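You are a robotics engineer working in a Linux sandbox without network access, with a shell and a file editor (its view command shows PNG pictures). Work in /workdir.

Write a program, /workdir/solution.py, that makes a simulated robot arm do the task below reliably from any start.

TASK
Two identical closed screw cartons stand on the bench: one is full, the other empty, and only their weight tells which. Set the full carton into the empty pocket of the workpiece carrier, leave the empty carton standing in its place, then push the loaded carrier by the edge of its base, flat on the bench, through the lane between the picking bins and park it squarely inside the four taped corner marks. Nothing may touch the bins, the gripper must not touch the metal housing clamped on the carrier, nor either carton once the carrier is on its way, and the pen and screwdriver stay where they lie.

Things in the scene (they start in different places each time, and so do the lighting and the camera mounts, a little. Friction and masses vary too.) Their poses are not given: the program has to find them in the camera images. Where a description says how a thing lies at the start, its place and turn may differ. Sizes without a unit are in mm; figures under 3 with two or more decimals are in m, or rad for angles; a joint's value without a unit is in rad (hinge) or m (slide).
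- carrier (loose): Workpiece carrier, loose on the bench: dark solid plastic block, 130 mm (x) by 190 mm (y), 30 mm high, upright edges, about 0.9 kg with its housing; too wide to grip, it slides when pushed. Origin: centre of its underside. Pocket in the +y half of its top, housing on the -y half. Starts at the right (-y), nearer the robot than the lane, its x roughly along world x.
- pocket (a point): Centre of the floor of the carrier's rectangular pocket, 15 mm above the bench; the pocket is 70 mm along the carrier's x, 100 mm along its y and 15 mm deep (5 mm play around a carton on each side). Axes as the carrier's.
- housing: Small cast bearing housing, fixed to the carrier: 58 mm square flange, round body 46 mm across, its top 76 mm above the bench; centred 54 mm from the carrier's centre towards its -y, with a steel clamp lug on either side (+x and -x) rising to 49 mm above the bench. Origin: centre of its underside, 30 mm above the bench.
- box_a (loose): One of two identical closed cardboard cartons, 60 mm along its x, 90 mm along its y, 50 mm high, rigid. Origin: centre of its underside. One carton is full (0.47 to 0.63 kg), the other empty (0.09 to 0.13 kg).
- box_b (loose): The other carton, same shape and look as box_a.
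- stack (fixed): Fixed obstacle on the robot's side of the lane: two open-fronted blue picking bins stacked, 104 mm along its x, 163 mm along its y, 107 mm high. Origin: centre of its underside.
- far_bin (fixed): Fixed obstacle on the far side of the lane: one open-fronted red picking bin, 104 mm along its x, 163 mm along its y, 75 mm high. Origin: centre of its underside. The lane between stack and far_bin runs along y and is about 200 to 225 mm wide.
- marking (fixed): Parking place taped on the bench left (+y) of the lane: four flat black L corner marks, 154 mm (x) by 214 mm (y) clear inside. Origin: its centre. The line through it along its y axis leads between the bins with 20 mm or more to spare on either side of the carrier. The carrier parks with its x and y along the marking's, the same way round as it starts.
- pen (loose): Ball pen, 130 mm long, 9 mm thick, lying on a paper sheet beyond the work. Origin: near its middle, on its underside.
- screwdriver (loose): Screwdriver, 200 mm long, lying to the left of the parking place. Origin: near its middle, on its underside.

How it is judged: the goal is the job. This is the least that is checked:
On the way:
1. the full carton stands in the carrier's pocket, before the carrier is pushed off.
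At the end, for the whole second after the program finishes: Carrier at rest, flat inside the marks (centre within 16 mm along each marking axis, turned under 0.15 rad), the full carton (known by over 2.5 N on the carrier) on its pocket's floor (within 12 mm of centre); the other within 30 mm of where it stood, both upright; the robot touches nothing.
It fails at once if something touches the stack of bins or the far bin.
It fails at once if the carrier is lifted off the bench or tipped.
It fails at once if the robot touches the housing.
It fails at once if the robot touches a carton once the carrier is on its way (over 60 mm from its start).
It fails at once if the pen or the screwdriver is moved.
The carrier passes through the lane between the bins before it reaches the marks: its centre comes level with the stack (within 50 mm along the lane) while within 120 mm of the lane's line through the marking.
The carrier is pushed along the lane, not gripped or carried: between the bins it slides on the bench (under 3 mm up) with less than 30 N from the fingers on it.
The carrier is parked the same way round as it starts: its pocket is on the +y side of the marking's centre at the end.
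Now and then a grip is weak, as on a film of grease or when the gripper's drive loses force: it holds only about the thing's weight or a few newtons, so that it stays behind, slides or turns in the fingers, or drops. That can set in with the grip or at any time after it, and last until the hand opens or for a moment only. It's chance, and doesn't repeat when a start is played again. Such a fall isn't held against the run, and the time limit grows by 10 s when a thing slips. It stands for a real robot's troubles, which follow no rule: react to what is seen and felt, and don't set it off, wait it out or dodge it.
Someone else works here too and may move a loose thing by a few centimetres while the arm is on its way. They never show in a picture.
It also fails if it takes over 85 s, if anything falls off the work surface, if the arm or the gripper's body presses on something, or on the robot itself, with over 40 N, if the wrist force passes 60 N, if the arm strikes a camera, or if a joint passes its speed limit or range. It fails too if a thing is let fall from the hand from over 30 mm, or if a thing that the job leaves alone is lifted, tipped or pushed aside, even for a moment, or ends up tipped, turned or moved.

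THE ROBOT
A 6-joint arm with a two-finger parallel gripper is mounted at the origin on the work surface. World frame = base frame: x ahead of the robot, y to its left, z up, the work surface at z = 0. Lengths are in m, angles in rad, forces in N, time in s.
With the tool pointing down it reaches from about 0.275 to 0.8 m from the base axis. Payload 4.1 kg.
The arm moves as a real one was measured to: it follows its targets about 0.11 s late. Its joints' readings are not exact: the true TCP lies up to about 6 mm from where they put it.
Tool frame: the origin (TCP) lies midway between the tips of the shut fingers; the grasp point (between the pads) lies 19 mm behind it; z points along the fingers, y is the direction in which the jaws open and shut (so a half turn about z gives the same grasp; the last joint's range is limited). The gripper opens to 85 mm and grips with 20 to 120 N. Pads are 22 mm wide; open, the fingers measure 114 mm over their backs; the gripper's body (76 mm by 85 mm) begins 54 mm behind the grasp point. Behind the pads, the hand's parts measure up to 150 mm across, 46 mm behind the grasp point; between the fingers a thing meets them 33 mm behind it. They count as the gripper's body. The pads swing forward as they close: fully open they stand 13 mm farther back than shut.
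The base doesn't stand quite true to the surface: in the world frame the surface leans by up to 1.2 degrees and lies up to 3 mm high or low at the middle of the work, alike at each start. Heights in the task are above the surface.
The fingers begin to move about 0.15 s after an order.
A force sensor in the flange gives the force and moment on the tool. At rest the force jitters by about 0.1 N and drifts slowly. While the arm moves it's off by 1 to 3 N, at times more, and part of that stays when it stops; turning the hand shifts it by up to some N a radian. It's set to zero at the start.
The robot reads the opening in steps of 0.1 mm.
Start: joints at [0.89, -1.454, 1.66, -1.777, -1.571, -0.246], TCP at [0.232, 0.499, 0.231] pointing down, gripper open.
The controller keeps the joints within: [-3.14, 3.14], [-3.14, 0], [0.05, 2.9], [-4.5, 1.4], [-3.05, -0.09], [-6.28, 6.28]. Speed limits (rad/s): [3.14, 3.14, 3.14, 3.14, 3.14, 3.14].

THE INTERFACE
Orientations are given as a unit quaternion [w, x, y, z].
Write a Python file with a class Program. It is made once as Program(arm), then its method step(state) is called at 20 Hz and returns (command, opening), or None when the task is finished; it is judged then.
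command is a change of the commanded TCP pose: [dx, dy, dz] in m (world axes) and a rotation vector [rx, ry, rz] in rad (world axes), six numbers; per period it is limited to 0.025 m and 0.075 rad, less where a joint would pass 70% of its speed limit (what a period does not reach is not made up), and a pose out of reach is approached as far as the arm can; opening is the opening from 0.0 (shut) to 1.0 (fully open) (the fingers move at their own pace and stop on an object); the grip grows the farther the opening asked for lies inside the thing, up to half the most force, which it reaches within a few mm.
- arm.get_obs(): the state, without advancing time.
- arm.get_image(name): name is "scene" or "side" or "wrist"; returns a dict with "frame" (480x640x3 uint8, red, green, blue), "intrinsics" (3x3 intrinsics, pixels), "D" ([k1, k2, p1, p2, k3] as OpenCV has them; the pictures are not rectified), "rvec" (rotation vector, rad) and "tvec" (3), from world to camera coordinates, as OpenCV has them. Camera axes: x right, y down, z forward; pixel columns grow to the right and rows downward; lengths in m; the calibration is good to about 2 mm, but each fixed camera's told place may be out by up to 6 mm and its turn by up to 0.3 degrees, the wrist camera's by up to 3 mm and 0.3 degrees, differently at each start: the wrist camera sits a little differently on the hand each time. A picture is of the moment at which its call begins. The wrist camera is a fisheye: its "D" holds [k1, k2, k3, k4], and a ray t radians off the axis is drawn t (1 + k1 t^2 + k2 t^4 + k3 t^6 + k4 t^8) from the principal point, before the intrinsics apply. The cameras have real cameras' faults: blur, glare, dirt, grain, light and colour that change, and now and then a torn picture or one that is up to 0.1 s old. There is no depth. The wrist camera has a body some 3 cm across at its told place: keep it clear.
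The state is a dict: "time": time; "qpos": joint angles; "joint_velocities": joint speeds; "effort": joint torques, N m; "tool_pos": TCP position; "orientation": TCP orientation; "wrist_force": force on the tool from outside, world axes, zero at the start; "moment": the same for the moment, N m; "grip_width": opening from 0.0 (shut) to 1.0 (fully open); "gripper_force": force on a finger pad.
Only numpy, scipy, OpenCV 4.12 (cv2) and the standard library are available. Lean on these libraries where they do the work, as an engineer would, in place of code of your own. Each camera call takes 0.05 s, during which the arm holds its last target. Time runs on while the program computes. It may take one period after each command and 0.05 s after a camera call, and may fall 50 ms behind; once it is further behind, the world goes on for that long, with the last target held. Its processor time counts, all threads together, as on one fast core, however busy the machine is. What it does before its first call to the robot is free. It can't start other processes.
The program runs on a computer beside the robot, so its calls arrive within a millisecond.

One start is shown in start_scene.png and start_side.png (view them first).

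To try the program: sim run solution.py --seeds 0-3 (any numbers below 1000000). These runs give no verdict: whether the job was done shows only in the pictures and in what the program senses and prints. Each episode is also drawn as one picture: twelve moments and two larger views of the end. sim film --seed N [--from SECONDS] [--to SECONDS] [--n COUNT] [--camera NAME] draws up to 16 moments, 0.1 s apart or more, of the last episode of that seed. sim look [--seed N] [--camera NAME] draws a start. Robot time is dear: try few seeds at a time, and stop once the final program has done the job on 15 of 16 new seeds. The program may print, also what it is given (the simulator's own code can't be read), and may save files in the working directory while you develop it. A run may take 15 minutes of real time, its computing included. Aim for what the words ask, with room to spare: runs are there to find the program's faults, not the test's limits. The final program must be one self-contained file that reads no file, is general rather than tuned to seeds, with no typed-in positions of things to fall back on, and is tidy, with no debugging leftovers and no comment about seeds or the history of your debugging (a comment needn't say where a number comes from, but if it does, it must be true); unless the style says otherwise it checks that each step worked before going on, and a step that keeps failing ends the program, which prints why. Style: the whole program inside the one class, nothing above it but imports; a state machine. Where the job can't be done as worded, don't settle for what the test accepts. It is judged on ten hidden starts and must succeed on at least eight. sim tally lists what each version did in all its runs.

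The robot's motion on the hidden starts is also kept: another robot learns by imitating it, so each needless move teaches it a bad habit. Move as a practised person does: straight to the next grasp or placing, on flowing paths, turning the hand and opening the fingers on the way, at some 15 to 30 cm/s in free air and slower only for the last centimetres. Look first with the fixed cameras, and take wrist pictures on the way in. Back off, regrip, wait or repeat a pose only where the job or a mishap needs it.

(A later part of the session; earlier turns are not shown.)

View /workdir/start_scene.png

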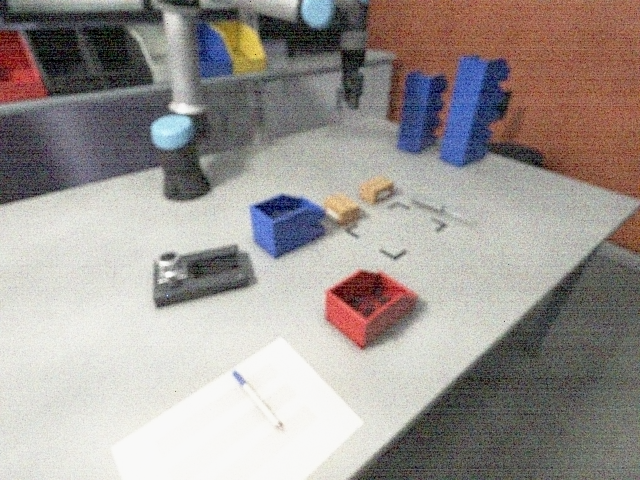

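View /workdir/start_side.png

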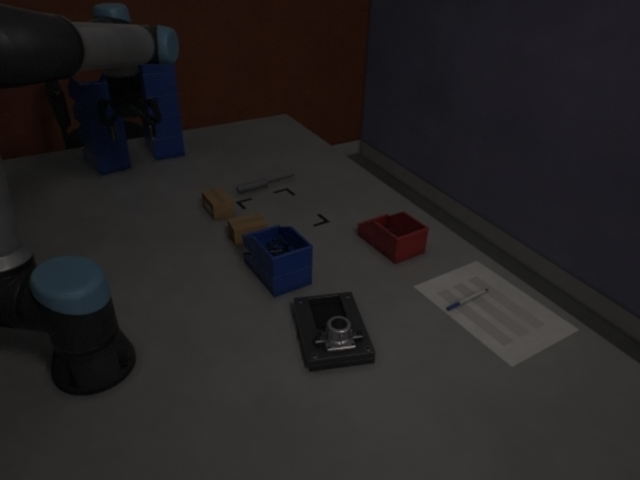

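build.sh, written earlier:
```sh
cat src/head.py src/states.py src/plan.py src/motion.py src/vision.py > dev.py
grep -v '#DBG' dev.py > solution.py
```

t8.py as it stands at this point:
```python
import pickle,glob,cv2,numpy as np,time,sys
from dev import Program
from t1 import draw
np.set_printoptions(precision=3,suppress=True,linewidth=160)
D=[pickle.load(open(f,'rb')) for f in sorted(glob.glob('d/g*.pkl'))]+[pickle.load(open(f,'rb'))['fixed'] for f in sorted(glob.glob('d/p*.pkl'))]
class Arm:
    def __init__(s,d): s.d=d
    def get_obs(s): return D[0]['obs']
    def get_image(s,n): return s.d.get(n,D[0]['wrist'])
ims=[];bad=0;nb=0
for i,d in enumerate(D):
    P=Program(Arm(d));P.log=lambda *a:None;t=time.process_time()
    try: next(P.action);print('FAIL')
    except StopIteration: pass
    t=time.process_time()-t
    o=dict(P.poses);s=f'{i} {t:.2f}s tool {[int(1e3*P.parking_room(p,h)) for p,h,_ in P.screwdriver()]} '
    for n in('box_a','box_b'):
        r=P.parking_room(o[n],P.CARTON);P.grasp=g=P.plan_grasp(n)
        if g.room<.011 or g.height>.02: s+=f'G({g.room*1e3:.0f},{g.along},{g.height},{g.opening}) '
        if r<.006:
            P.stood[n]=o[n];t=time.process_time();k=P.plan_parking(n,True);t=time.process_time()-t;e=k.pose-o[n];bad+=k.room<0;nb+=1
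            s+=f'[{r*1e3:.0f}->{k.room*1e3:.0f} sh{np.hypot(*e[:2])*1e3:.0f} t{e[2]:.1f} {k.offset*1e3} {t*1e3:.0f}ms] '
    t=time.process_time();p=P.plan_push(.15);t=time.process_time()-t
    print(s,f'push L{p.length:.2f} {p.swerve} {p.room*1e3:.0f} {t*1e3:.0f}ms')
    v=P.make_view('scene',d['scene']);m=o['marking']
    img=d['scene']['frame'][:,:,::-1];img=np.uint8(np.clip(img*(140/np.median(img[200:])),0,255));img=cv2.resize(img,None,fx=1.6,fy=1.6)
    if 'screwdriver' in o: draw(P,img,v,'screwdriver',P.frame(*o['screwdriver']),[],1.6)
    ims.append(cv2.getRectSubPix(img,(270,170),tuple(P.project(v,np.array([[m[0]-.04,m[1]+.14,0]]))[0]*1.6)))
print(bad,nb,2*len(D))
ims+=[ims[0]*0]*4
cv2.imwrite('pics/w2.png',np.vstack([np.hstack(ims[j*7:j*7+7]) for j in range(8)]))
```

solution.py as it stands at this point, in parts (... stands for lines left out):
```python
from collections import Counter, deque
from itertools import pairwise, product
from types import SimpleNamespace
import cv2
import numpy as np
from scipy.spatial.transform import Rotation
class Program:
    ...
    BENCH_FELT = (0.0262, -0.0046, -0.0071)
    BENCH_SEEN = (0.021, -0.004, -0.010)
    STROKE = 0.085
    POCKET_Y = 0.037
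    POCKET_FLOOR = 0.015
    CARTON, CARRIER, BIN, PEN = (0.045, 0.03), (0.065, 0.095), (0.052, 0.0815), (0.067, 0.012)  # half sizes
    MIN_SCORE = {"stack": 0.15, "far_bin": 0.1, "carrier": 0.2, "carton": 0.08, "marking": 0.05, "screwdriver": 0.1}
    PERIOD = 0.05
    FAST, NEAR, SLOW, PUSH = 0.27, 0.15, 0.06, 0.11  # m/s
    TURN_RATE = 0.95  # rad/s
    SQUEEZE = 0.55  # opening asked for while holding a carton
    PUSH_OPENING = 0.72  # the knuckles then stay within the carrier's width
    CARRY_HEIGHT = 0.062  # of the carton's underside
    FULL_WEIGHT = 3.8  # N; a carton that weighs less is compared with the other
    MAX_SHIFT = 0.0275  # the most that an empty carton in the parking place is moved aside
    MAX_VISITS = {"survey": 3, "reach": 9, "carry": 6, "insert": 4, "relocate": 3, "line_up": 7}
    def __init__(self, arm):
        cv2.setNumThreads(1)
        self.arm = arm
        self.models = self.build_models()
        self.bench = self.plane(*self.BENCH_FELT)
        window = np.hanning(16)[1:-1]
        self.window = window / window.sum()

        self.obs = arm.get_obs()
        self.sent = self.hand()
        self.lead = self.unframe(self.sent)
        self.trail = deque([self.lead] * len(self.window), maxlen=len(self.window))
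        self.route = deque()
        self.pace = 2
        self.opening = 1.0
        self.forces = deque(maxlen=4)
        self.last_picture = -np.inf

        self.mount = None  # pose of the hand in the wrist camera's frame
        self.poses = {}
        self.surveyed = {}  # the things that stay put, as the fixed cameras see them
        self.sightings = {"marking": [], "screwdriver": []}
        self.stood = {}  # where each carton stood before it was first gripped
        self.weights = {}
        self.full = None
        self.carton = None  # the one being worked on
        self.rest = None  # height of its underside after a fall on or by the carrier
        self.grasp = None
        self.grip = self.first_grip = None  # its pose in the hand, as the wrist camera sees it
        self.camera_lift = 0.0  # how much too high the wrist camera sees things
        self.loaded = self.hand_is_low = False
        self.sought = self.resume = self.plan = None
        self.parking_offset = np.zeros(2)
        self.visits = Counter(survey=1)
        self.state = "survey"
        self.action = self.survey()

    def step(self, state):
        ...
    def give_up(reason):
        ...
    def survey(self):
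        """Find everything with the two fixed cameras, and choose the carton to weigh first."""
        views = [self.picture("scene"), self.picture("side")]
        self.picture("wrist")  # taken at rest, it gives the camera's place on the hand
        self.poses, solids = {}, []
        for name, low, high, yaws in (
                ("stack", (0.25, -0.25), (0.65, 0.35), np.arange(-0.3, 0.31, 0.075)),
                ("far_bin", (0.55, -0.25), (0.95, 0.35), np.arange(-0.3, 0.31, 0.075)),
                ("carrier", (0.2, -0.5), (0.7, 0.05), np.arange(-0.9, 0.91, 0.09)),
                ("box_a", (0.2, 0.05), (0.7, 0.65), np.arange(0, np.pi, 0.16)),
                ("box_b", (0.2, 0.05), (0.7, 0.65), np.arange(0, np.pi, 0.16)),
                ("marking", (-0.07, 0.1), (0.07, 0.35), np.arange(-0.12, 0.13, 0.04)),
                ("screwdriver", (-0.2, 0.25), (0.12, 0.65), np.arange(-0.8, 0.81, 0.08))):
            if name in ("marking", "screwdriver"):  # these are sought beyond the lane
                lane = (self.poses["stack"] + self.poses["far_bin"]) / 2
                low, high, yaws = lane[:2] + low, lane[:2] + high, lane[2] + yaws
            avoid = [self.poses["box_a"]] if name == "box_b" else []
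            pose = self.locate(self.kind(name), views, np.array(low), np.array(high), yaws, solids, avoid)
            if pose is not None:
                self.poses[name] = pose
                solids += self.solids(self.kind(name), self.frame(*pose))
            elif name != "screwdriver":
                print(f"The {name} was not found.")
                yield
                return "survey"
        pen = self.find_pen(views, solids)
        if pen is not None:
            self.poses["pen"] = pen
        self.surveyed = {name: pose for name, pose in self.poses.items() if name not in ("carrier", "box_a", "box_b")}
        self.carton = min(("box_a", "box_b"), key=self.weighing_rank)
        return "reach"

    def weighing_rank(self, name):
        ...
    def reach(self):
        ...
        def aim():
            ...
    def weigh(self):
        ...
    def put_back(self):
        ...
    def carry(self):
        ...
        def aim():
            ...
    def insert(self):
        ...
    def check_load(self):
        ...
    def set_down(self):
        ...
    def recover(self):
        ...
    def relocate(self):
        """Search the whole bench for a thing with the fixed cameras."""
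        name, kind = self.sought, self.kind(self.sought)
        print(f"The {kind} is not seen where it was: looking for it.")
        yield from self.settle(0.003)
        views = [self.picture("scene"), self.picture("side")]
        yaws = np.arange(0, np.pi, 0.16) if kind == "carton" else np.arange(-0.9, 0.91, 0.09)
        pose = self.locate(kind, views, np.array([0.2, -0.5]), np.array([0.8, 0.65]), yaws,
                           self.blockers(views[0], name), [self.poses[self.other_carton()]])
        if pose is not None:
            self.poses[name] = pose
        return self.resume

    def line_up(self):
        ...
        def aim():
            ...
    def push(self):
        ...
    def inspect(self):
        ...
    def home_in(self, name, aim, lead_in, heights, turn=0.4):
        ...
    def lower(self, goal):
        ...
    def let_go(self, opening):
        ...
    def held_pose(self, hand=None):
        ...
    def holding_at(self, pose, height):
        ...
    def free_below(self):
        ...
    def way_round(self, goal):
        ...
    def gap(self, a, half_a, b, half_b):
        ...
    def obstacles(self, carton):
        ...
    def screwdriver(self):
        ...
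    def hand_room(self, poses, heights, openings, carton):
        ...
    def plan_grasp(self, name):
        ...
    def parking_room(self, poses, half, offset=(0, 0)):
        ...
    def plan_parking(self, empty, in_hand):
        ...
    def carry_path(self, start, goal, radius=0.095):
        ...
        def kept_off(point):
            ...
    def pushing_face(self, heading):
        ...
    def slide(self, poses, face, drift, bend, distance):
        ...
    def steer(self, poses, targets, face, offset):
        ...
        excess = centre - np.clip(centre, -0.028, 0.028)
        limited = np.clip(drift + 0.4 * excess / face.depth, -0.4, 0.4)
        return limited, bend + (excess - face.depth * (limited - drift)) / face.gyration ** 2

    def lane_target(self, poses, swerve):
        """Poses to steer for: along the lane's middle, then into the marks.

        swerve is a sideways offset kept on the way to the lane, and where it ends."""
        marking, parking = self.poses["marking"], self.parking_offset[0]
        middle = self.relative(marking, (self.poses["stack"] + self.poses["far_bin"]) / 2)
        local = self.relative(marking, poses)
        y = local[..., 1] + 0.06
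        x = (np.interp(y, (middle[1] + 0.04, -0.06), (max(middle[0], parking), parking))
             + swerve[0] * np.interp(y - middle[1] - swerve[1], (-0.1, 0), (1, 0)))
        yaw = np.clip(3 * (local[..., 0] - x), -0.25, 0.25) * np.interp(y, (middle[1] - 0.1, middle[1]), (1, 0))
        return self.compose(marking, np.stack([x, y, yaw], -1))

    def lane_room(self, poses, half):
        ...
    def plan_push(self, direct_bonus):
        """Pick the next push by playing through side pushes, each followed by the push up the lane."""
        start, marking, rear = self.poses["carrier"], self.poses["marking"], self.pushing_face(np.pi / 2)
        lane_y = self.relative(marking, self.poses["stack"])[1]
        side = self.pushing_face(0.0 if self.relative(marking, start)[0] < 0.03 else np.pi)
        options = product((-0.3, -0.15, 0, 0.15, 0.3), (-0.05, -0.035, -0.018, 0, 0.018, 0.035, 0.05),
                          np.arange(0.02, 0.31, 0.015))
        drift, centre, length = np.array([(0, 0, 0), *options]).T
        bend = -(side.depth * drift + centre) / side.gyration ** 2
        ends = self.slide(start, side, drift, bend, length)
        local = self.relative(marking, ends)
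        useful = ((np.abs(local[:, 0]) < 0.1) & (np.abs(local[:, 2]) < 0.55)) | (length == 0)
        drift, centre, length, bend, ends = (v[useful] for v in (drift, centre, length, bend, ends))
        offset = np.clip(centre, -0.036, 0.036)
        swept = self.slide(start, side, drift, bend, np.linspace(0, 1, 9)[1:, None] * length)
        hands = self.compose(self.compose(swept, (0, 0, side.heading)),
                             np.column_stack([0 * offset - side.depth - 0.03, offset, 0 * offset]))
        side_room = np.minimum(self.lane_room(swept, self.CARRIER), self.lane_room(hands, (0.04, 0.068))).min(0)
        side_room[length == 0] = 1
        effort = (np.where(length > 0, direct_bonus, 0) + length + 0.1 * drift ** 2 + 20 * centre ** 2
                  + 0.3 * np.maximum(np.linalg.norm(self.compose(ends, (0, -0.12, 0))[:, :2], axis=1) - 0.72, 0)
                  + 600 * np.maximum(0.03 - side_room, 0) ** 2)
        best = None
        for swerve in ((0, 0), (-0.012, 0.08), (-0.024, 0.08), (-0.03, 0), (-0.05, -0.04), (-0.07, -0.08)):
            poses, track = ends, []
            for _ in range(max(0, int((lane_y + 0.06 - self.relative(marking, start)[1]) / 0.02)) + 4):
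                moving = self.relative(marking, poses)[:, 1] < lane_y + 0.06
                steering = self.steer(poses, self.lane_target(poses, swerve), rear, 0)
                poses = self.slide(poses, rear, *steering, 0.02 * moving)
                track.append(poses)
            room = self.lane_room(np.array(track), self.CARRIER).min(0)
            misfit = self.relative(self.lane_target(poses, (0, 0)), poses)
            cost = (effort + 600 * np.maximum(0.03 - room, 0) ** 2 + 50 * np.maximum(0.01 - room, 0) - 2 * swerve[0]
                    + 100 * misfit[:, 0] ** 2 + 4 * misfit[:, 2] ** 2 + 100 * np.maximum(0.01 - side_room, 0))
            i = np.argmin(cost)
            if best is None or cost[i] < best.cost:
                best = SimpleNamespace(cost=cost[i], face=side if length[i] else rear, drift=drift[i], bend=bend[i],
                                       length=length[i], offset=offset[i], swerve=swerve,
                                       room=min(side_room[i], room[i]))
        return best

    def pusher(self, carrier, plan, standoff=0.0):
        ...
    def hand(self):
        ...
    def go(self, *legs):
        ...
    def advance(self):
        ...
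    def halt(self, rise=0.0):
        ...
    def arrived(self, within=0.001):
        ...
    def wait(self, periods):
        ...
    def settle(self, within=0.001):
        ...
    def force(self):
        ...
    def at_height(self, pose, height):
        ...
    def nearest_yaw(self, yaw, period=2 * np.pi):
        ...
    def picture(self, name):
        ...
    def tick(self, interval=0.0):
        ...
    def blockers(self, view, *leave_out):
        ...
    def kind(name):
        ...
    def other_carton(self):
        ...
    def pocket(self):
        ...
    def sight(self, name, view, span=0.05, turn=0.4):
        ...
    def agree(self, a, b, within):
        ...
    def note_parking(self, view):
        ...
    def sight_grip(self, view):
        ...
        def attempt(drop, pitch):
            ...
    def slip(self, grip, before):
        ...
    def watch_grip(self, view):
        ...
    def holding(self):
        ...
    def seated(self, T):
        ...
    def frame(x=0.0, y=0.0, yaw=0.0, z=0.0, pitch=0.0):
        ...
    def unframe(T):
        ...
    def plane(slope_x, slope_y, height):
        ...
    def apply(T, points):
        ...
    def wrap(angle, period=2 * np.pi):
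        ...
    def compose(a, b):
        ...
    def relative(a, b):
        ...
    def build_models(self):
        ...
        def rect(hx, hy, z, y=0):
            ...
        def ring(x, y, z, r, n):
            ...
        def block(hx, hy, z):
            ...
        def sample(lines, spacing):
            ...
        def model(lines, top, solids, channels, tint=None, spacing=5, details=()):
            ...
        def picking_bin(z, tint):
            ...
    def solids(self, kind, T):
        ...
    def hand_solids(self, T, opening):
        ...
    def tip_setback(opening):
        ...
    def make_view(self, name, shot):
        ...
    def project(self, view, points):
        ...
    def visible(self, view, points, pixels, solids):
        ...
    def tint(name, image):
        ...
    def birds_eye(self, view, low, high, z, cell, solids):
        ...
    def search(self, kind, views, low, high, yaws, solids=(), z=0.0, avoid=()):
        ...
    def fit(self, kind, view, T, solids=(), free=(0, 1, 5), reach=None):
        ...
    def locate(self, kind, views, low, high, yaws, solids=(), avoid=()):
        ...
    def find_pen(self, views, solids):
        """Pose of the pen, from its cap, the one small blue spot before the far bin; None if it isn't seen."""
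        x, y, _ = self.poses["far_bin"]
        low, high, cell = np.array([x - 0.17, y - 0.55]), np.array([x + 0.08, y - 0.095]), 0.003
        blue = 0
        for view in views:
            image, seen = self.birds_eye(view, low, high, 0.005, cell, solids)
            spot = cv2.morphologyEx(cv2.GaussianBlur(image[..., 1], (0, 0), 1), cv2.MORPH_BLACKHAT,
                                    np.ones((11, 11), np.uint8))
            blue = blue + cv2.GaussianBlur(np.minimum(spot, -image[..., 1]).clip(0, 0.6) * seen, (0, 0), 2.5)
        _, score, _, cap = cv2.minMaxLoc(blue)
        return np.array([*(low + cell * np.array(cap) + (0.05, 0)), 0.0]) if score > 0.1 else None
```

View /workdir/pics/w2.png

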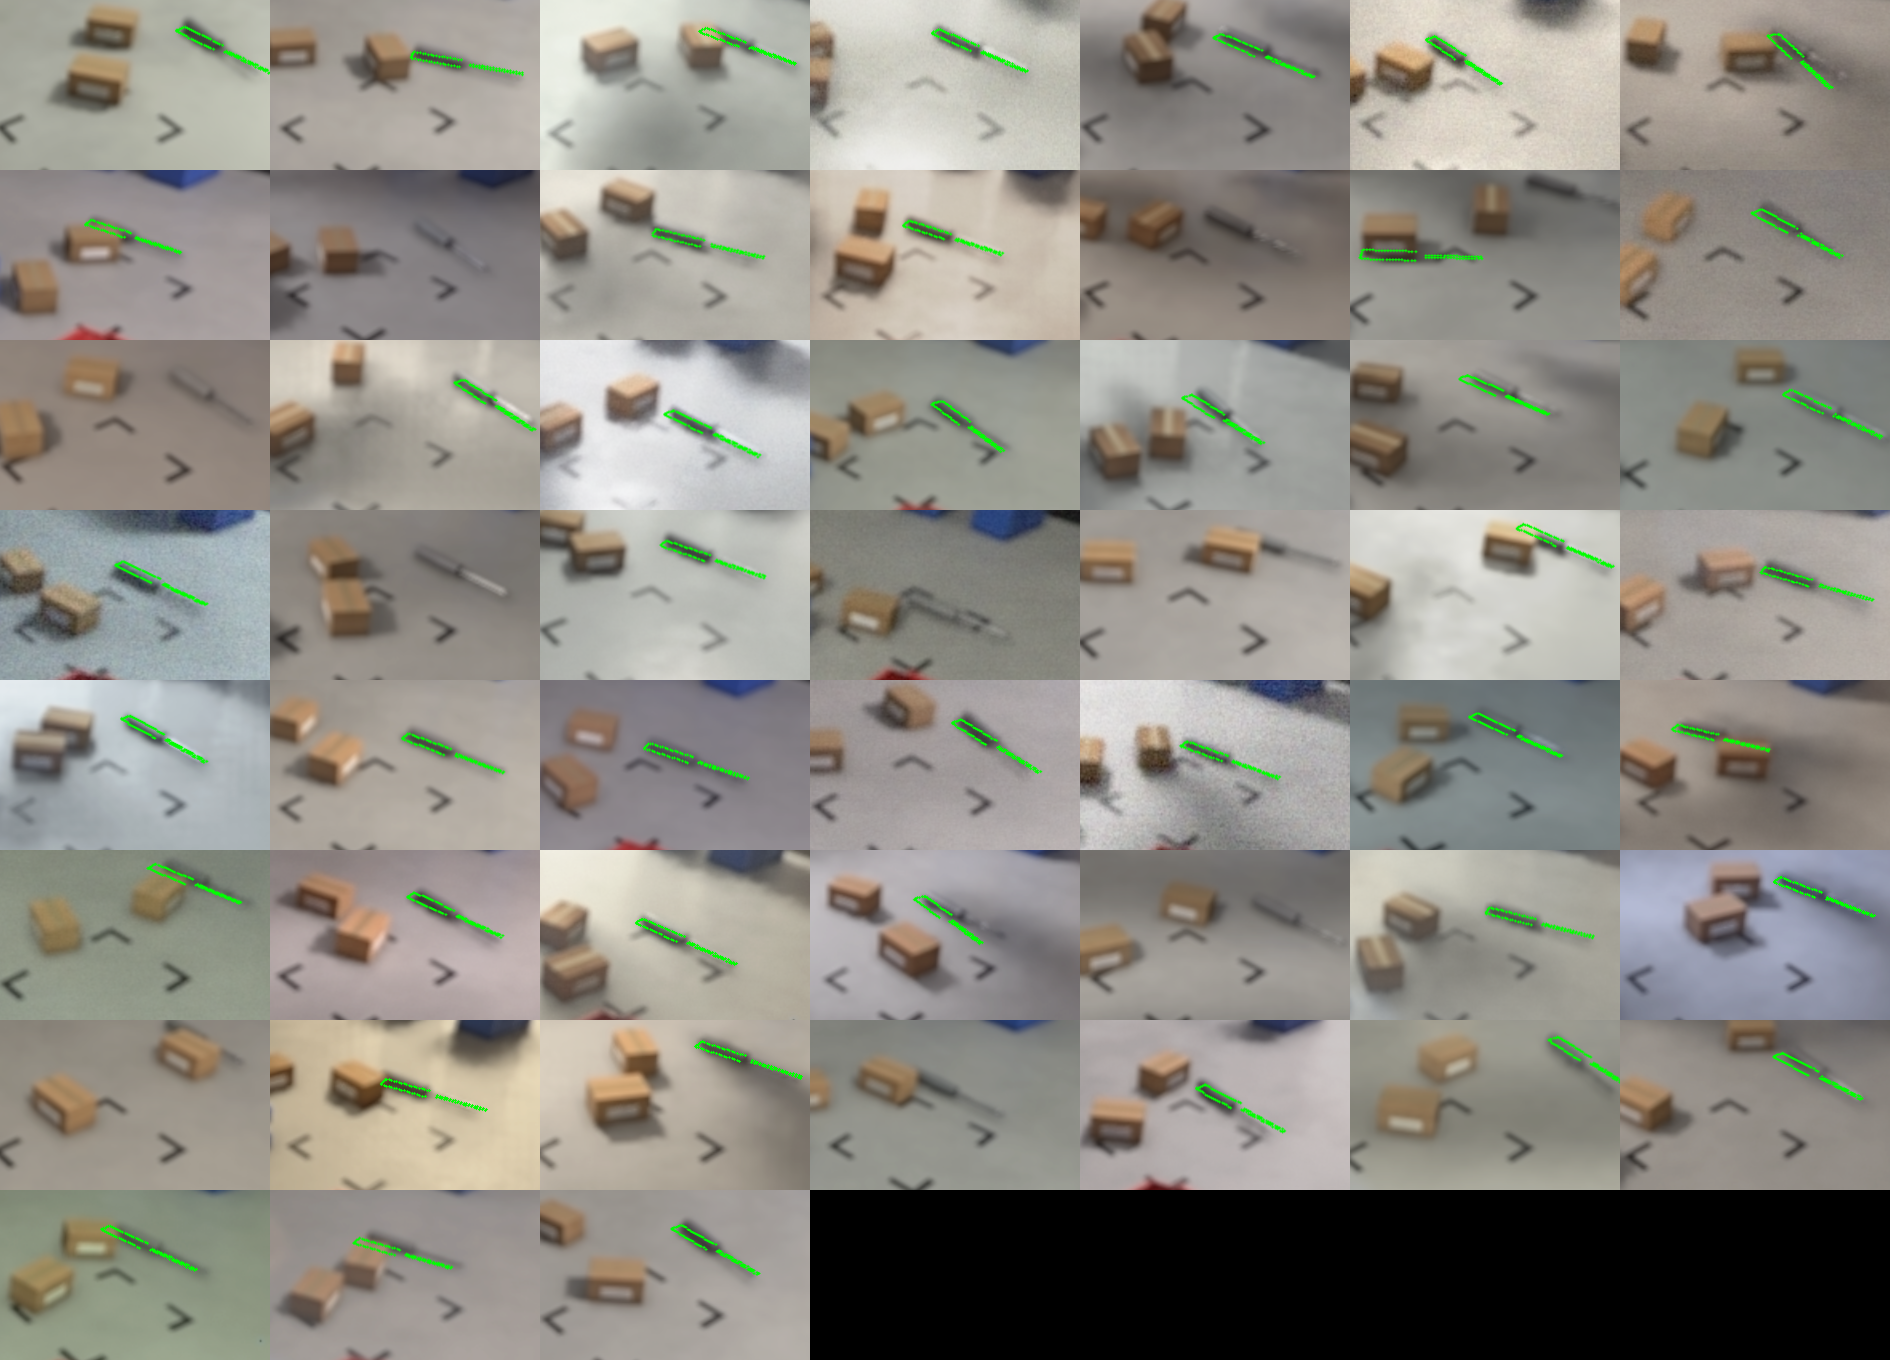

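```bash
cd /workdir; cat > ed.py <<'E'
def sub(s,a,b):
    assert s.count(a)==1,(s.count(a),a); return s.replace(a,b)
def between(s,a,b,new):
    i=s.index(a);j=s.index(b,i) if b else len(s); return s[:i]+new+s[j:]
class F:
    def __init__(s,n): s.n=f'src/{n}.py'; s.s=open(s.n).read()
    def sub(s,a,b): s.s=sub(s.s,a,b); open(s.n,'w').write(s.s); return s
    def btw(s,a,b,c): s.s=between(s.s,a,b,c); open(s.n,'w').write(s.s); return s
E
python3 - <<'E'
from ed import F
F('states').sub('''np.arange(-0.12, 0.13, 0.04)),
                ("screwdriver", (-0.2, 0.25), (0.12, 0.65), np.arange(-0.8, 0.81, 0.08))):
            if name in ("marking", "screwdriver"):  # these are sought beyond the lane
''','''np.arange(-0.12, 0.13, 0.04))):
            if name == "marking":  # sought beyond the lane
''').btw('''            if pose is not None:
                self.poses[name] = pose
                solids +=''','        self.surveyed =','''            if pose is None:
                print(f"The {name} was not found.")
                yield
                return "survey"
            self.poses[name] = pose
            solids += self.solids(self.kind(name), self.frame(*pose))
        for name, pose in (("pen", self.find_pen(views, solids)), ("screwdriver", self.find_screwdriver(views, solids))):
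            if pose is not None:
                self.poses[name] = pose
''')
f=F('vision');f.s+='''
    def find_screwdriver(self, views, solids):
        """Pose of the screwdriver, at or beyond the far marks and clear of the cartons; None if it isn't seen."""
        low, high = self.poses["marking"][:2] + (-0.17, 0.03), self.poses["marking"][:2] + (0.1, 0.45)
        score, pose = self.search("screwdriver", views, low, high, np.arange(-0.8, 0.81, 0.07), solids)[0]
        clear = min(self.gap(pose, (0.095, 0.004), self.poses[name], self.CARTON) for name in ("box_a", "box_b"))
        self.dbg = (score, clear)  #DBG
        return pose if score > self.MIN_SCORE["screwdriver"] and clear > 0 else None
''';f.sub('Pose of the pen','Pose of the pen')
F('plan').sub('''        yaw = np.clip(3 * (local[..., 0] - x), -0.25, 0.25) * np.interp(y, (middle[1] - 0.1, middle[1]), (1, 0))
''','''        yaw = (np.clip(3 * (local[..., 0] - x), -0.25, 0.25) * np.interp(y, (middle[1] - 0.1, middle[1]), (1, 0))
               + swerve[2] * fading)
''').sub('''        x = (np.interp(y, (middle[1] + 0.04, -0.06), (max(middle[0], parking), parking))
             + swerve[0] * np.interp(y - middle[1] - swerve[1], (-0.1, 0), (1, 0)))
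''','''        fading = np.interp(y - middle[1] - swerve[1], (-0.15, 0), (1, 0))
        x = np.interp(y, (middle[1] + 0.04, -0.06), (max(middle[0], parking), parking)) + swerve[0] * fading
''').sub('swerve is a sideways offset kept on the way to the lane, and where it ends.','swerve is a sideways offset kept on the way to the lane, where it ends, and a turn kept with it.').sub('self.lane_target(poses, (0, 0))','self.lane_target(poses, (0, 0, 0))').sub('''        for swerve in ((0, 0), (-0.012, 0.08), (-0.024, 0.08), (-0.03, 0), (-0.05, -0.04), (-0.07, -0.08)):
''','''        for swerve in [(0, 0, 0), (-0.012, 0.1, 0), (-0.024, 0.1, 0),
                       *product((-0.03, -0.06, -0.09), (0.06, 0, -0.05), (0, -0.25, -0.5))]:
            if best is not None and best.room > (0.025 if swerve[0] > -0.03 else 0.016):
                break
''')
E
sh build.sh; sed -i "s/s=f'{i} {t:.2f}s tool/s=f'{i} {t:.2f}s {np.round(P.dbg,2)} tool/" t8.py; OMP_NUM_THREADS=1 python3 t8.py | sed -E 's/\[-?[0-9]+->[^]]*\][^]]*\]//g' | cut -c1-130
```

```bash
cd /workdir; rm d/r*.pkl; sim run dev.py --seeds 0-2 > out.txt; sim run dev.py --seeds 4-8 >> out.txt; cat > f.sh <<'E'
grep -v -E "low score|  sight|  grip| push \[|drawn|printed|seat share| -> (weigh|put_back|carry|insert|check_load|line_up|push|None)" ${1:-out.txt} | sed -E 's/np.float64\((-?[0-9]+\.[0-9]{1,3})[0-9e-]*\)/\1/g; s/\(forces smoothed[^)]*\)//; s/array|np\.//g' | cut -c1-220
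E
sh f.sh
```

```text
0 0.50s [0.55 0.08] tool [223, 232]   push L0.00 (0, 0, 0) 32 4ms
1 0.48s [0.55 0.04] tool [110, 163]  push L0.07 (0, 0, 0) 24 14ms
2 0.48s [0.35 0.04] tool [234, 241]  push L0.11 (-0.012, 0.1, 0) 24 11ms
3 0.47s [0.41 0.22] tool [139, 150]  push L0.04 (0, 0, 0) 32 6ms
4 0.48s [0.49 0.09] tool [147, 159]  push L0.04 (-0.012, 0.1, 0) 20 11ms
5 0.47s [0.56 0.08] tool [53, 48]  push L0.07 (0, 0, 0) 29 5ms
6 0.47s [0.27 0.03] tool [146, 118]  push L0.08 (0, 0, 0) 44 6ms
7 0.47s [0.23 0.03] tool [58, 68]  G(3,0.0,0.034,0.9)   push L0.00 (0, 0, 0) 36 8ms
8 0.46s [0.05 0.15] tool [] G(3,-0.016,0.019,0.84)   push L0.05 (0, 0, 0) 31 5ms
9 0.47s [0.67 0.05] tool [60, 101]  push L0.07 (0, 0, 0) 37 6ms
10 0.48s [0.49 0.05] tool [65, 84]   push L0.08 (0, 0, 0) 31 6ms
11 0.48s [0.13 0.06] tool [112, 127]  push L0.02 (0, 0, 0) 30 7ms
12 0.47s [ 0.23 -0.01] tool []  push L0.05 (-0.06, 0.06, -0.5) -1 121ms
13 0.46s [0.26 0.12] tool [118, 100]  push L0.05 (0, 0, 0) 28 5ms
14 0.47s [0.15 0.01] tool [77, -6] G(11,0.0,0.019,0.9)   push L0.13 (0, 0, 0) 26 5ms
15 0.46s [0.4  0.19] tool [194, 193]  push L0.00 (0, 0, 0) 29 5ms
16 0.47s [0.7  0.05] tool [37, 48]  push L0.00 (0, 0, 0) 42 7ms
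17 0.46s [0.41 0.09] tool [37, 28] G(5,0.016,0.019,0.84)  push L0.11 (0, 0, 0) 32 5ms
18 0.46s [0.45 0.09] tool [42, 35] G(3,0.0,0.034,0.96)    push L0.02 (0, 0, 0) 29 6ms
19 0.46s [0.35 0.13] tool [124, 125]   push L0.00 (-0.03, 0, -0.25) 21 37ms
20 0.47s [0.16 0.06] tool [146, 156]   push L0.11 (0, 0, 0) 34 6ms
21 0.46s [0.47 0.16] tool [68, 79]   push L0.13 (0, 0, 0) 38 5ms
22 0.46s [0.14 0.13] tool [136, 148]   push L0.10 (0, 0, 0) 26 5ms
23 0.46s [0.55 0.1 ] tool [146, 156]  push L0.10 (0, 0, 0) 26 5ms
24 0.46s [0.06 0.05] tool []   push L0.00 (0, 0, 0) 25 18ms
25 0.46s [ 0.21 -0.01] tool []  push L0.04 (0, 0, 0) 34 5ms
26 0.46s [0.25 0.02] tool [246, 260]  push L0.05 (0, 0, 0) 30 5ms
27 0.46s [0.36 0.05] tool [103, 137]  push L0.00 (0, 0, 0) 22 10ms
28 0.47s [0.57 0.08] tool [119, 115] G(10,0.0,0.019,0.84)  push L0.10 (0, 0, 0) 29 6ms
29 0.46s [0.62 0.12] tool [101, 115]   push L0.04 (0, 0, 0) 30 5ms
30 0.47s [0.26 0.07] tool [42, 67] G(8,0.016,0.019,0.84)   push L0.00 (0, 0, 0) 26 7ms
31 0.46s [0.66 0.05] tool [130, 106]  push L0.10 (-0.012, 0.1, 0) 27 9ms
32 0.47s [0.45 0.04] tool [37, 44]   push L0.08 (0, 0, 0) 31 5ms
33 0.46s [0.21 0.07] tool [135, 145]   push L0.04 (0, 0, 0) 40 7ms
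34 0.45s [0.4  0.05] tool [79, 89]   push L0.04 (0, 0, 0) 36 6ms
35 0.45s [0.19 0.05] tool [223, 233]  push L0.14 (-0.012, 0.1, 0) 24 10ms
36 0.45s [0.62 0.12] tool [140, 148]   push L0.14 (0, 0, 0) 35 4ms
37 0.45s [0.55 0.08] tool [-1, 19]   push L0.00 (0, 0, 0) 22 18ms
38 0.45s [0.5  0.08] tool [70, 54]   push L0.11 (0, 0, 0) 28 4ms
39 0.46s [ 0.12 -0.01] tool []   push L0.08 (0, 0, 0) 32 5ms
40 0.45s [0.46 0.12] tool [94, 117] G(3,0.0,0.034,0.96)   push L0.05 (0, 0, 0) 35 6ms
41 0.45s [0.32 0.05] tool [195, 216]  push L0.10 (0, 0, 0) 30 5ms
42 0.45s [0.32 0.03] tool [266, 261]  G(12,0.0,0.024,0.96)  push L0.00 (0, 0, 0) 32 4ms
43 0.46s [0.32 0.03] tool [63, 91]  push L0.00 (0, 0, 0) 35 5ms
44 0.45s [0.4  0.11] tool [222, 252]   push L0.07 (-0.03, 0.06, -0.25) 21 20ms
45 0.44s [0.25 0.04] tool [51, 51]  push L0.20 (-0.03, 0.06, -0.25) 21 18ms
46 0.43s [0.62 0.03] tool [29, 29]  G(11,0.0,0.034,0.96)  push L0.00 (0, 0, 0) 39 7ms
47 0.43s [0.33 0.17] tool [254, 226]   push L0.11 (0, 0, 0) 27 4ms
48 0.43s [0.22 0.04] tool [173, 174]  push L0.16 (0, 0, 0) 31 4ms
49 0.44s [0.15 0.02] tool [102, 112]   push L0.02 (0, 0, 0) 31 5ms
50 0.44s [0.29 0.05] tool [71, 81]    push L0.00 (0, 0, 0) 38 7ms
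51 0.44s [0.66 0.16] tool [137, 137]   push L0.14 (0, 0, 0) 33 4ms
5 31 104
```

```text
seed 0: stopped at 24.83 s: the program stopped with an error, or used up its computing time (24.83 s, 0.43 s of it while the program computed)
  peaks : {'wrist_N': 13.36, 'joint_speed': 0.57}
    0.10 PARK [0.155, 0.049] box_a tool [0.139, 0.151]
    0.10 -> reach
    1.98 grasp {'along': 0.0, 'height': 0.019, 'opening': 0.96, 'room': 0.022}
    3.93 WEIGHT box_a 1.9598
    3.93 parking {'cost': 0.0, 'offset': ([0, 0]), 'pose': ([0.36815943, 0.28055424, 1.19933945]), 'moved': False_, 'room': 0.158, 'tool_room': 0.139} [0.0, 0.0, 0.0]
    4.68 -> reach
    5.68 grasp {'along': 0.0, 'height': 0.019, 'opening': 0.96, 'room': 0.022}
    7.63 WEIGHT box_b 6.4172
    11.58 touch 0.0012 [-2.5507, 3.0591, 3.4175]
    11.93 SEAT [0.0008, 0.0006, 0.0126, 0.0014, 0.014] 0.014
    12.03 parking {'cost': 0.0, 'offset': ([0, 0]), 'pose': ([0.36815943, 0.28055424, 1.19933945]), 'moved': False_, 'room': 0.158, 'tool_room': 0.139}
    12.03 plan {'cost': 0.203, 'drift': 0.3, 'bend': -6.666, 'length': 0.035, 'offset': 0.018, 'swerve': (0, 0, 0), 'room': 0.030}
    15.68 plan {'cost': 0.011, 'drift': 0.0, 'bend': -0.0, 'length': 0.0, 'offset': 0.0, 'swerve': (0, 0, 0), 'room': 0.026}
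      File "/workdir/dev.py", line 98, in step
        self.dump()  #DBG
        ~~~~~~~~~^^
      File "/workdir/dev.py", line 112, in dump
        pickle.dump(dict(rec=self.rec, shots=self.shots, poses=self.poses), open(name, "wb")); print(name)  #DBG
        ~~~~~~~~~~~^^^^^^^^^^^^^^^^^^^^^^^^^^^^^^^^^^^^^^^^^^^^^^^^^^^^^^^^^^^^^^^^^^^^^^^^^^
    OSError: [Errno 27] File too large
    
    23.88 -> inspect
    Done: the loaded carrier is parked, 4 mm across, 0 mm along and -0.02 rad off centre.
seed 1: stopped at 26.98 s: the program stopped with an error, or used up its computing time (26.98 s, 0.43 s of it while the program computed)
  peaks : {'wrist_N': 11.25, 'joint_speed': 0.53}
    0.10 PARK [0.106, 0.071] box_b tool [0.234, 0.241]
    0.10 -> reach
    1.98 grasp {'along': 0.0, 'height': 0.019, 'opening': 0.96, 'room': 0.096}
    3.93 WEIGHT box_b 2.0436
    3.93 parking {'cost': 0.0, 'offset': ([0, 0]), 'pose': ([0.40458868, 0.33399585, 1.34622032]), 'moved': False_, 'room': 0.075, 'tool_room': 0.234} [0.0, 0.0, 0.0]
    4.68 -> reach
    6.48 grasp {'along': 0.0, 'height': 0.019, 'opening': 0.96, 'room': 0.026}
    8.48 WEIGHT box_a 6.4757
    13.28 touch 0.0011 [0.8826, 3.3839, 0.4297]
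    13.63 SEAT [0.0008, 0.0003, 0.0022, 0.0011, -0.0036] 0.0041
    13.73 parking {'cost': 0.0, 'offset': ([0, 0]), 'pose': ([0.40458868, 0.33399585, 1.34622032]), 'moved': False_, 'room': 0.077, 'tool_room': 0.234}
    13.73 plan {'cost': 0.301, 'drift': 0.3, 'bend': -3.466, 'length': 0.110, 'offset': 0.0, 'swerve': (-0.012, 0.1, 0), 'room': 0.026}
      File "/workdir/dev.py", line 98, in step
        self.dump()  #DBG
        ~~~~~~~~~^^
      File "/workdir/dev.py", line 112, in dump
        pickle.dump(dict(rec=self.rec, shots=self.shots, poses=self.poses), open(name, "wb")); print(name)  #DBG
        ~~~~~~~~~~~^^^^^^^^^^^^^^^^^^^^^^^^^^^^^^^^^^^^^^^^^^^^^^^^^^^^^^^^^^^^^^^^^^^^^^^^^^
    OSError: [Errno 27] File too large
     z 0.0049
    17.98 plan {'cost': 0.032, 'drift': 0.0, 'bend': -0.0, 'length': 0.0, 'offset': 0.0, 'swerve': (-0.012, 0.1, 0), 'room': 0.026}
    26.03 -> inspect
    Done: the loaded carrier is parked, 2 mm across, -2 mm along and -0.00 rad off centre.
seed 2: stopped at 24.58 s: the program stopped with an error, or used up its computing time (24.58 s, 0.58 s of it while the program computed)
  peaks : {'wrist_N': 10.45, 'joint_speed': 0.56}; upsets: ['carrier was moved 19 mm at 12.0 s']
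    0.10 PARK [-0.045, 0.14] box_a tool [0.223, 0.232]
    0.10 -> reach
    2.38 grasp {'along': 0.0, 'height': 0.019, 'opening': 0.96, 'room': 0.083}
    4.33 WEIGHT box_a 1.1907
    4.33 parking {'cost': 0.043, 'offset': ([0.009, 0.   ]), 'pose': ([0.50683959, 0.27261959, 1.41212898]), 'moved': True_, 'room': 0.007, 'tool_room': 0.221} [-0.0219, 0.0024, 0.9]
    The empty carton blocks the parking place: setting it down 22 mm aside, turned by 0.9 rad.
    6.03 -> reach
    7.58 grasp {'along': 0.0, 'height': 0.019, 'opening': 0.96, 'room': 0.042}
    9.53 WEIGHT box_b 6.01
    14.53 -> relocate
    The carrier is not seen where it was: looking for it.
    16.68 touch 0.0006 [-1.7326, 1.8329, 0.2761]
    17.03 SEAT [0.0008, 0.0005, -0.0049, 0.0015, 0.0056] 0.0067
    17.13 parking {'cost': 0.004, 'offset': ([0.005, 0.   ]), 'pose': ([0.50683959, 0.27261959, 1.41212898]), 'moved': False_, 'room': 0.006, 'tool_room': 0.222}
    17.13 plan {'cost': 0.008, 'drift': 0.0, 'bend': -0.0, 'length': 0.0, 'offset': 0.0, 'swerve': (0, 0, 0), 'room': 0.035}Traceback (most recent call last):
      File "/workdir/dev.py", line 98, in step
        self.dump()  #DBG
        ~~~~~~~~~^^
      File "/workdir/dev.py", line 112, in dump
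        pickle.dump(dict(rec=self.rec, shots=self.shots, poses=self.poses), open(name, "wb")); print(name)  #DBG
        ~~~~~~~~~~~^^^^^^^^^^^^^^^^^^^^^^^^^^^^^^^^^^^^^^^^^^^^^^^^^^^^^^^^^^^^^^^^^^^^^^^^^^
    OSError: [Errno 27] File too large
    
    23.63 -> inspect
    Done: the loaded carrier is parked, 5 mm across, 0 mm along and 0.01 rad off centre.
3 run
seed 4: ran (21.19 s, 0.44 s of it while the program computed)
  peaks : {'wrist_N': 10.01, 'joint_speed': 0.48}
    0.10 PARK [0.036, 0.129] box_b tool [0.147, 0.16]
    0.10 -> reach
    1.89 grasp {'along': 0.0, 'height': 0.019, 'opening': 0.96, 'room': 0.043}
    3.84 WEIGHT box_b 6.1259
    8.14 touch 0.0001 [1.047, 0.6066, 0.6171]
    8.49 SEAT [0.0012, 0.0008, 0.0068, 0.0014, -0.0049] 0.0061
    8.59 parking {'cost': 0.0, 'offset': ([0, 0]), 'pose': ([0.47325462, 0.31634349, 2.70494418]), 'moved': False_, 'room': 0.046, 'tool_room': 0.146}
    8.59 plan {'cost': 0.280, 'drift': 0.15, 'bend': -4.933, 'length': 0.035, 'offset': 0.018, 'swerve': (0, 0, 0), 'room': 0.020}
    12.14 plan {'cost': 0.051, 'drift': 0.0, 'bend': -0.0, 'length': 0.0, 'offset': 0.0, 'swerve': (-0.012, 0.1, 0), 'room': 0.023}
    18.94 -> inspect
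    Done: the loaded carrier is parked, 1 mm across, -0 mm along and 0.00 rad off centre.
    /workdir/d/r57134.pkl
seed 5: stopped at 25.89 s: the program stopped with an error, or used up its computing time (25.89 s, 0.44 s of it while the program computed)
  peaks : {'wrist_N': 11.83, 'joint_speed': 0.48}
    0.10 PARK [0.08, 0.026] box_b tool [0.054, 0.048]
    0.10 -> reach
    2.69 grasp {'along': 0.0, 'height': 0.019, 'opening': 0.96, 'room': 0.029}
    4.64 WEIGHT box_b 0.4045
    4.64 parking {'cost': 0.0, 'offset': ([0, 0]), 'pose': ([0.47399514, 0.35574392, 0.11637953]), 'moved': False_, 'room': 0.035, 'tool_room': 0.048} [0.0, 0.0, 0.0]
    5.39 -> reach
    6.64 grasp {'along': 0.0, 'height': 0.019, 'opening': 0.96, 'room': 0.022}
    8.59 WEIGHT box_a 5.588
    13.14 touch 0.001 [-2.4867, -1.1871, -0.8954]
    13.49 SEAT [0.0005, 0.0005, 0.0046, 0.0025, -0.0074] 0.0074
    13.59 parking {'cost': 0.0, 'offset': ([0, 0]), 'pose': ([0.47399514, 0.35574392, 0.11637953]), 'moved': False_, 'room': 0.036, 'tool_room': 0.048}
    13.59 plan {'cost': 0.231, 'drift': 0.15, 'bend': -4.933, 'length': 0.065, 'offset': 0.018, 'swerve': (0, 0, 0), 'room': 0.026}
      File "/workdir/dev.py", line 98, in step
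        self.dump()  #DBG
        ~~~~~~~~~^^
      File "/workdir/dev.py", line 112, in dump
        pickle.dump(dict(rec=self.rec, shots=self.shots, poses=self.poses), open(name, "wb")); print(name)  #DBG
        ~~~~~~~~~~~^^^^^^^^^^^^^^^^^^^^^^^^^^^^^^^^^^^^^^^^^^^^^^^^^^^^^^^^^^^^^^^^^^^^^^^^^^
    OSError: [Errno 27] File too large
     carrier [0.5494, -0.2361, 0.4885, -0.003, 0.0] share 0.89 slack 0.00017 z 0.0819
    17.44 plan {'cost': 0.001, 'drift': 0.0, 'bend': -0.0, 'length': 0.0, 'offset': 0.0, 'swerve': (0, 0, 0), 'room': 0.029}
    24.94 -> inspect
    Done: the loaded carrier is parked, 3 mm across, -2 mm along and 0.00 rad off centre.
seed 6: stopped at 22.36 s: the program stopped with an error, or used up its computing time (22.36 s, 0.46 s of it while the program computed)
  peaks : {'wrist_N': 12.94, 'joint_speed': 0.51}
    0.10 PARK [0.047, 0.128] box_b tool [0.147, 0.118]
    0.10 -> reach
    2.01 grasp {'along': 0.0, 'height': 0.019, 'opening': 0.96, 'room': 0.068}
    3.96 WEIGHT box_b 6.5297
    8.56 touch 0.001 [-2.9339, 3.1315, 2.2073]
    8.91 SEAT [0.0008, 0.0006, 0.0073, 0.0014, -0.0074] 0.0074
    9.01 parking {'cost': 0.0, 'offset': ([0, 0]), 'pose': ([0.51512377, 0.45010827, 0.90675482]), 'moved': False_, 'room': 0.054, 'tool_room': 0.119}
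    9.01 plan {'cost': 0.237, 'drift': 0.0, 'bend': -3.199, 'length': 0.080, 'offset': 0.018, 'swerve': (0, 0, 0), 'room': 0.041}
    12.91 plan {'cost': 0.001, 'drift': 0.0, 'bend': -0.0, 'length': 0.0, 'offset': 0.0, 'swerve': (0, 0, 0), 'room': 0.039}
      File "/workdir/dev.py", line 98, in step
        self.dump()  #DBG
        ~~~~~~~~~^^
      File "/workdir/dev.py", line 112, in dump
        pickle.dump(dict(rec=self.rec, shots=self.shots, poses=self.poses), open(name, "wb")); print(name)  #DBG
        ~~~~~~~~~~~^^^^^^^^^^^^^^^^^^^^^^^^^^^^^^^^^^^^^^^^^^^^^^^^^^^^^^^^^^^^^^^^^^^^^^^^^^
    OSError: [Errno 27] File too large
    
    21.41 -> inspect
    Done: the loaded carrier is parked, 1 mm across, -1 mm along and 0.00 rad off centre.
seed 7: stopped at 27.68 s: the program stopped with an error, or used up its computing time (27.68 s, 0.43 s of it while the program computed)
  peaks : {'wrist_N': 12.27, 'joint_speed': 0.53}
    0.10 PARK [-0.013, -0.056] box_b tool [0.058, 0.068]
    0.10 -> reach
    2.58 grasp {'along': -0.016, 'height': 0.019, 'opening': 0.84, 'room': 0.002}
    4.43 WEIGHT box_b 16.3723
    4.43 parking {'cost': 0.556, 'offset': ([0.009, 0.   ]), 'pose': ([0.52788423, 0.28275454, 2.4902071 ]), 'moved': False_, 'room': -0.050, 'tool_room': 0.059} [0.0, 0.0, 0.0]
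    5.13 -> reach
    7.48 grasp {'along': 0.0, 'height': 0.019, 'opening': 0.96, 'room': 0.021}
    9.43 WEIGHT box_a 2.115
    9.43 parking {'cost': 0.009, 'offset': ([0, 0]), 'pose': ([0.49617758, 0.47347195, 1.39220903]), 'moved': True_, 'room': 0.006, 'tool_room': 0.057} [0.0, 0.0, 0.5]
    The empty carton blocks the parking place: setting it down 0 mm aside, turned by 0.5 rad.
    10.73 -> reach
    12.58 grasp {'along': -0.016, 'height': 0.019, 'opening': 0.84, 'room': 0.001}
    17.48 touch 0.0011 [-2.2981, 2.0005, 5.6355]
    17.83 SEAT [0.0006, 0.0006, -0.0106, 0.0024, -0.0043] 0.005
    17.93 parking {'cost': 0.0, 'offset': ([0, 0]), 'pose': ([0.49617758, 0.47347195, 1.39220903]), 'moved': False_, 'room': 0.006, 'tool_room': 0.057}
    17.93 plan {'cost': 0.000, 'drift': 0.0, 'bend': -0.0, 'length': 0.0, 'offset': 0.0, 'swerve': (0, 0, 0), 'room': 0.034}
      File "/workdir/dev.py", line 98, in step
        self.dump()  #DBG
        ~~~~~~~~~^^
      File "/workdir/dev.py", line 112, in dump
        pickle.dump(dict(rec=self.rec, shots=self.shots, poses=self.poses), open(name, "wb")); print(name)  #DBG
        ~~~~~~~~~~~^^^^^^^^^^^^^^^^^^^^^^^^^^^^^^^^^^^^^^^^^^^^^^^^^^^^^^^^^^^^^^^^^^^^^^^^^^
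    OSError: [Errno 27] File too large
     share 0.81 slack 0.00023 z 0.0836
    26.73 -> inspect
    Done: the loaded carrier is parked, 2 mm across, 0 mm along and -0.00 rad off centre.
seed 8: ran (21.55 s, 0.45 s of it while the program computed)
  peaks : {'wrist_N': 12.22, 'joint_speed': 0.54}; upsets: ['carrier was moved 16 mm at 6.1 s']
    0.10 PARK [0.064, -0.013] box_b tool []
    0.10 -> reach
    2.35 grasp {'along': 0.0, 'height': 0.019, 'opening': 0.96, 'room': 0.024}
    4.30 WEIGHT box_b 5.9845
    8.00 touch 0.0005 [0.9244, 0.5361, -1.64]
    8.35 SEAT [0.0008, 0.0008, -0.0021, 0.0017, -0.0053] 0.008
    8.45 parking {'cost': 0.0, 'offset': ([0, 0]), 'pose': ([ 0.40014682,  0.23058167, -0.10347549]), 'moved': False_, 'room': 0.063, 'tool_room': 1}
    8.45 plan {'cost': 0.230, 'drift': -0.3, 'bend': 0.266, 'length': 0.05, 'offset': 0.018, 'swerve': (0, 0, 0), 'room': 0.026}
    12.05 plan {'cost': 0.010, 'drift': 0.0, 'bend': -0.0, 'length': 0.0, 'offset': 0.0, 'swerve': (0, 0, 0), 'room': 0.026}
    19.25 -> inspect
    Done: the loaded carrier is parked, 3 mm across, -0 mm along and -0.00 rad off centre.
    /workdir/d/r04785.pkl
5 run
```

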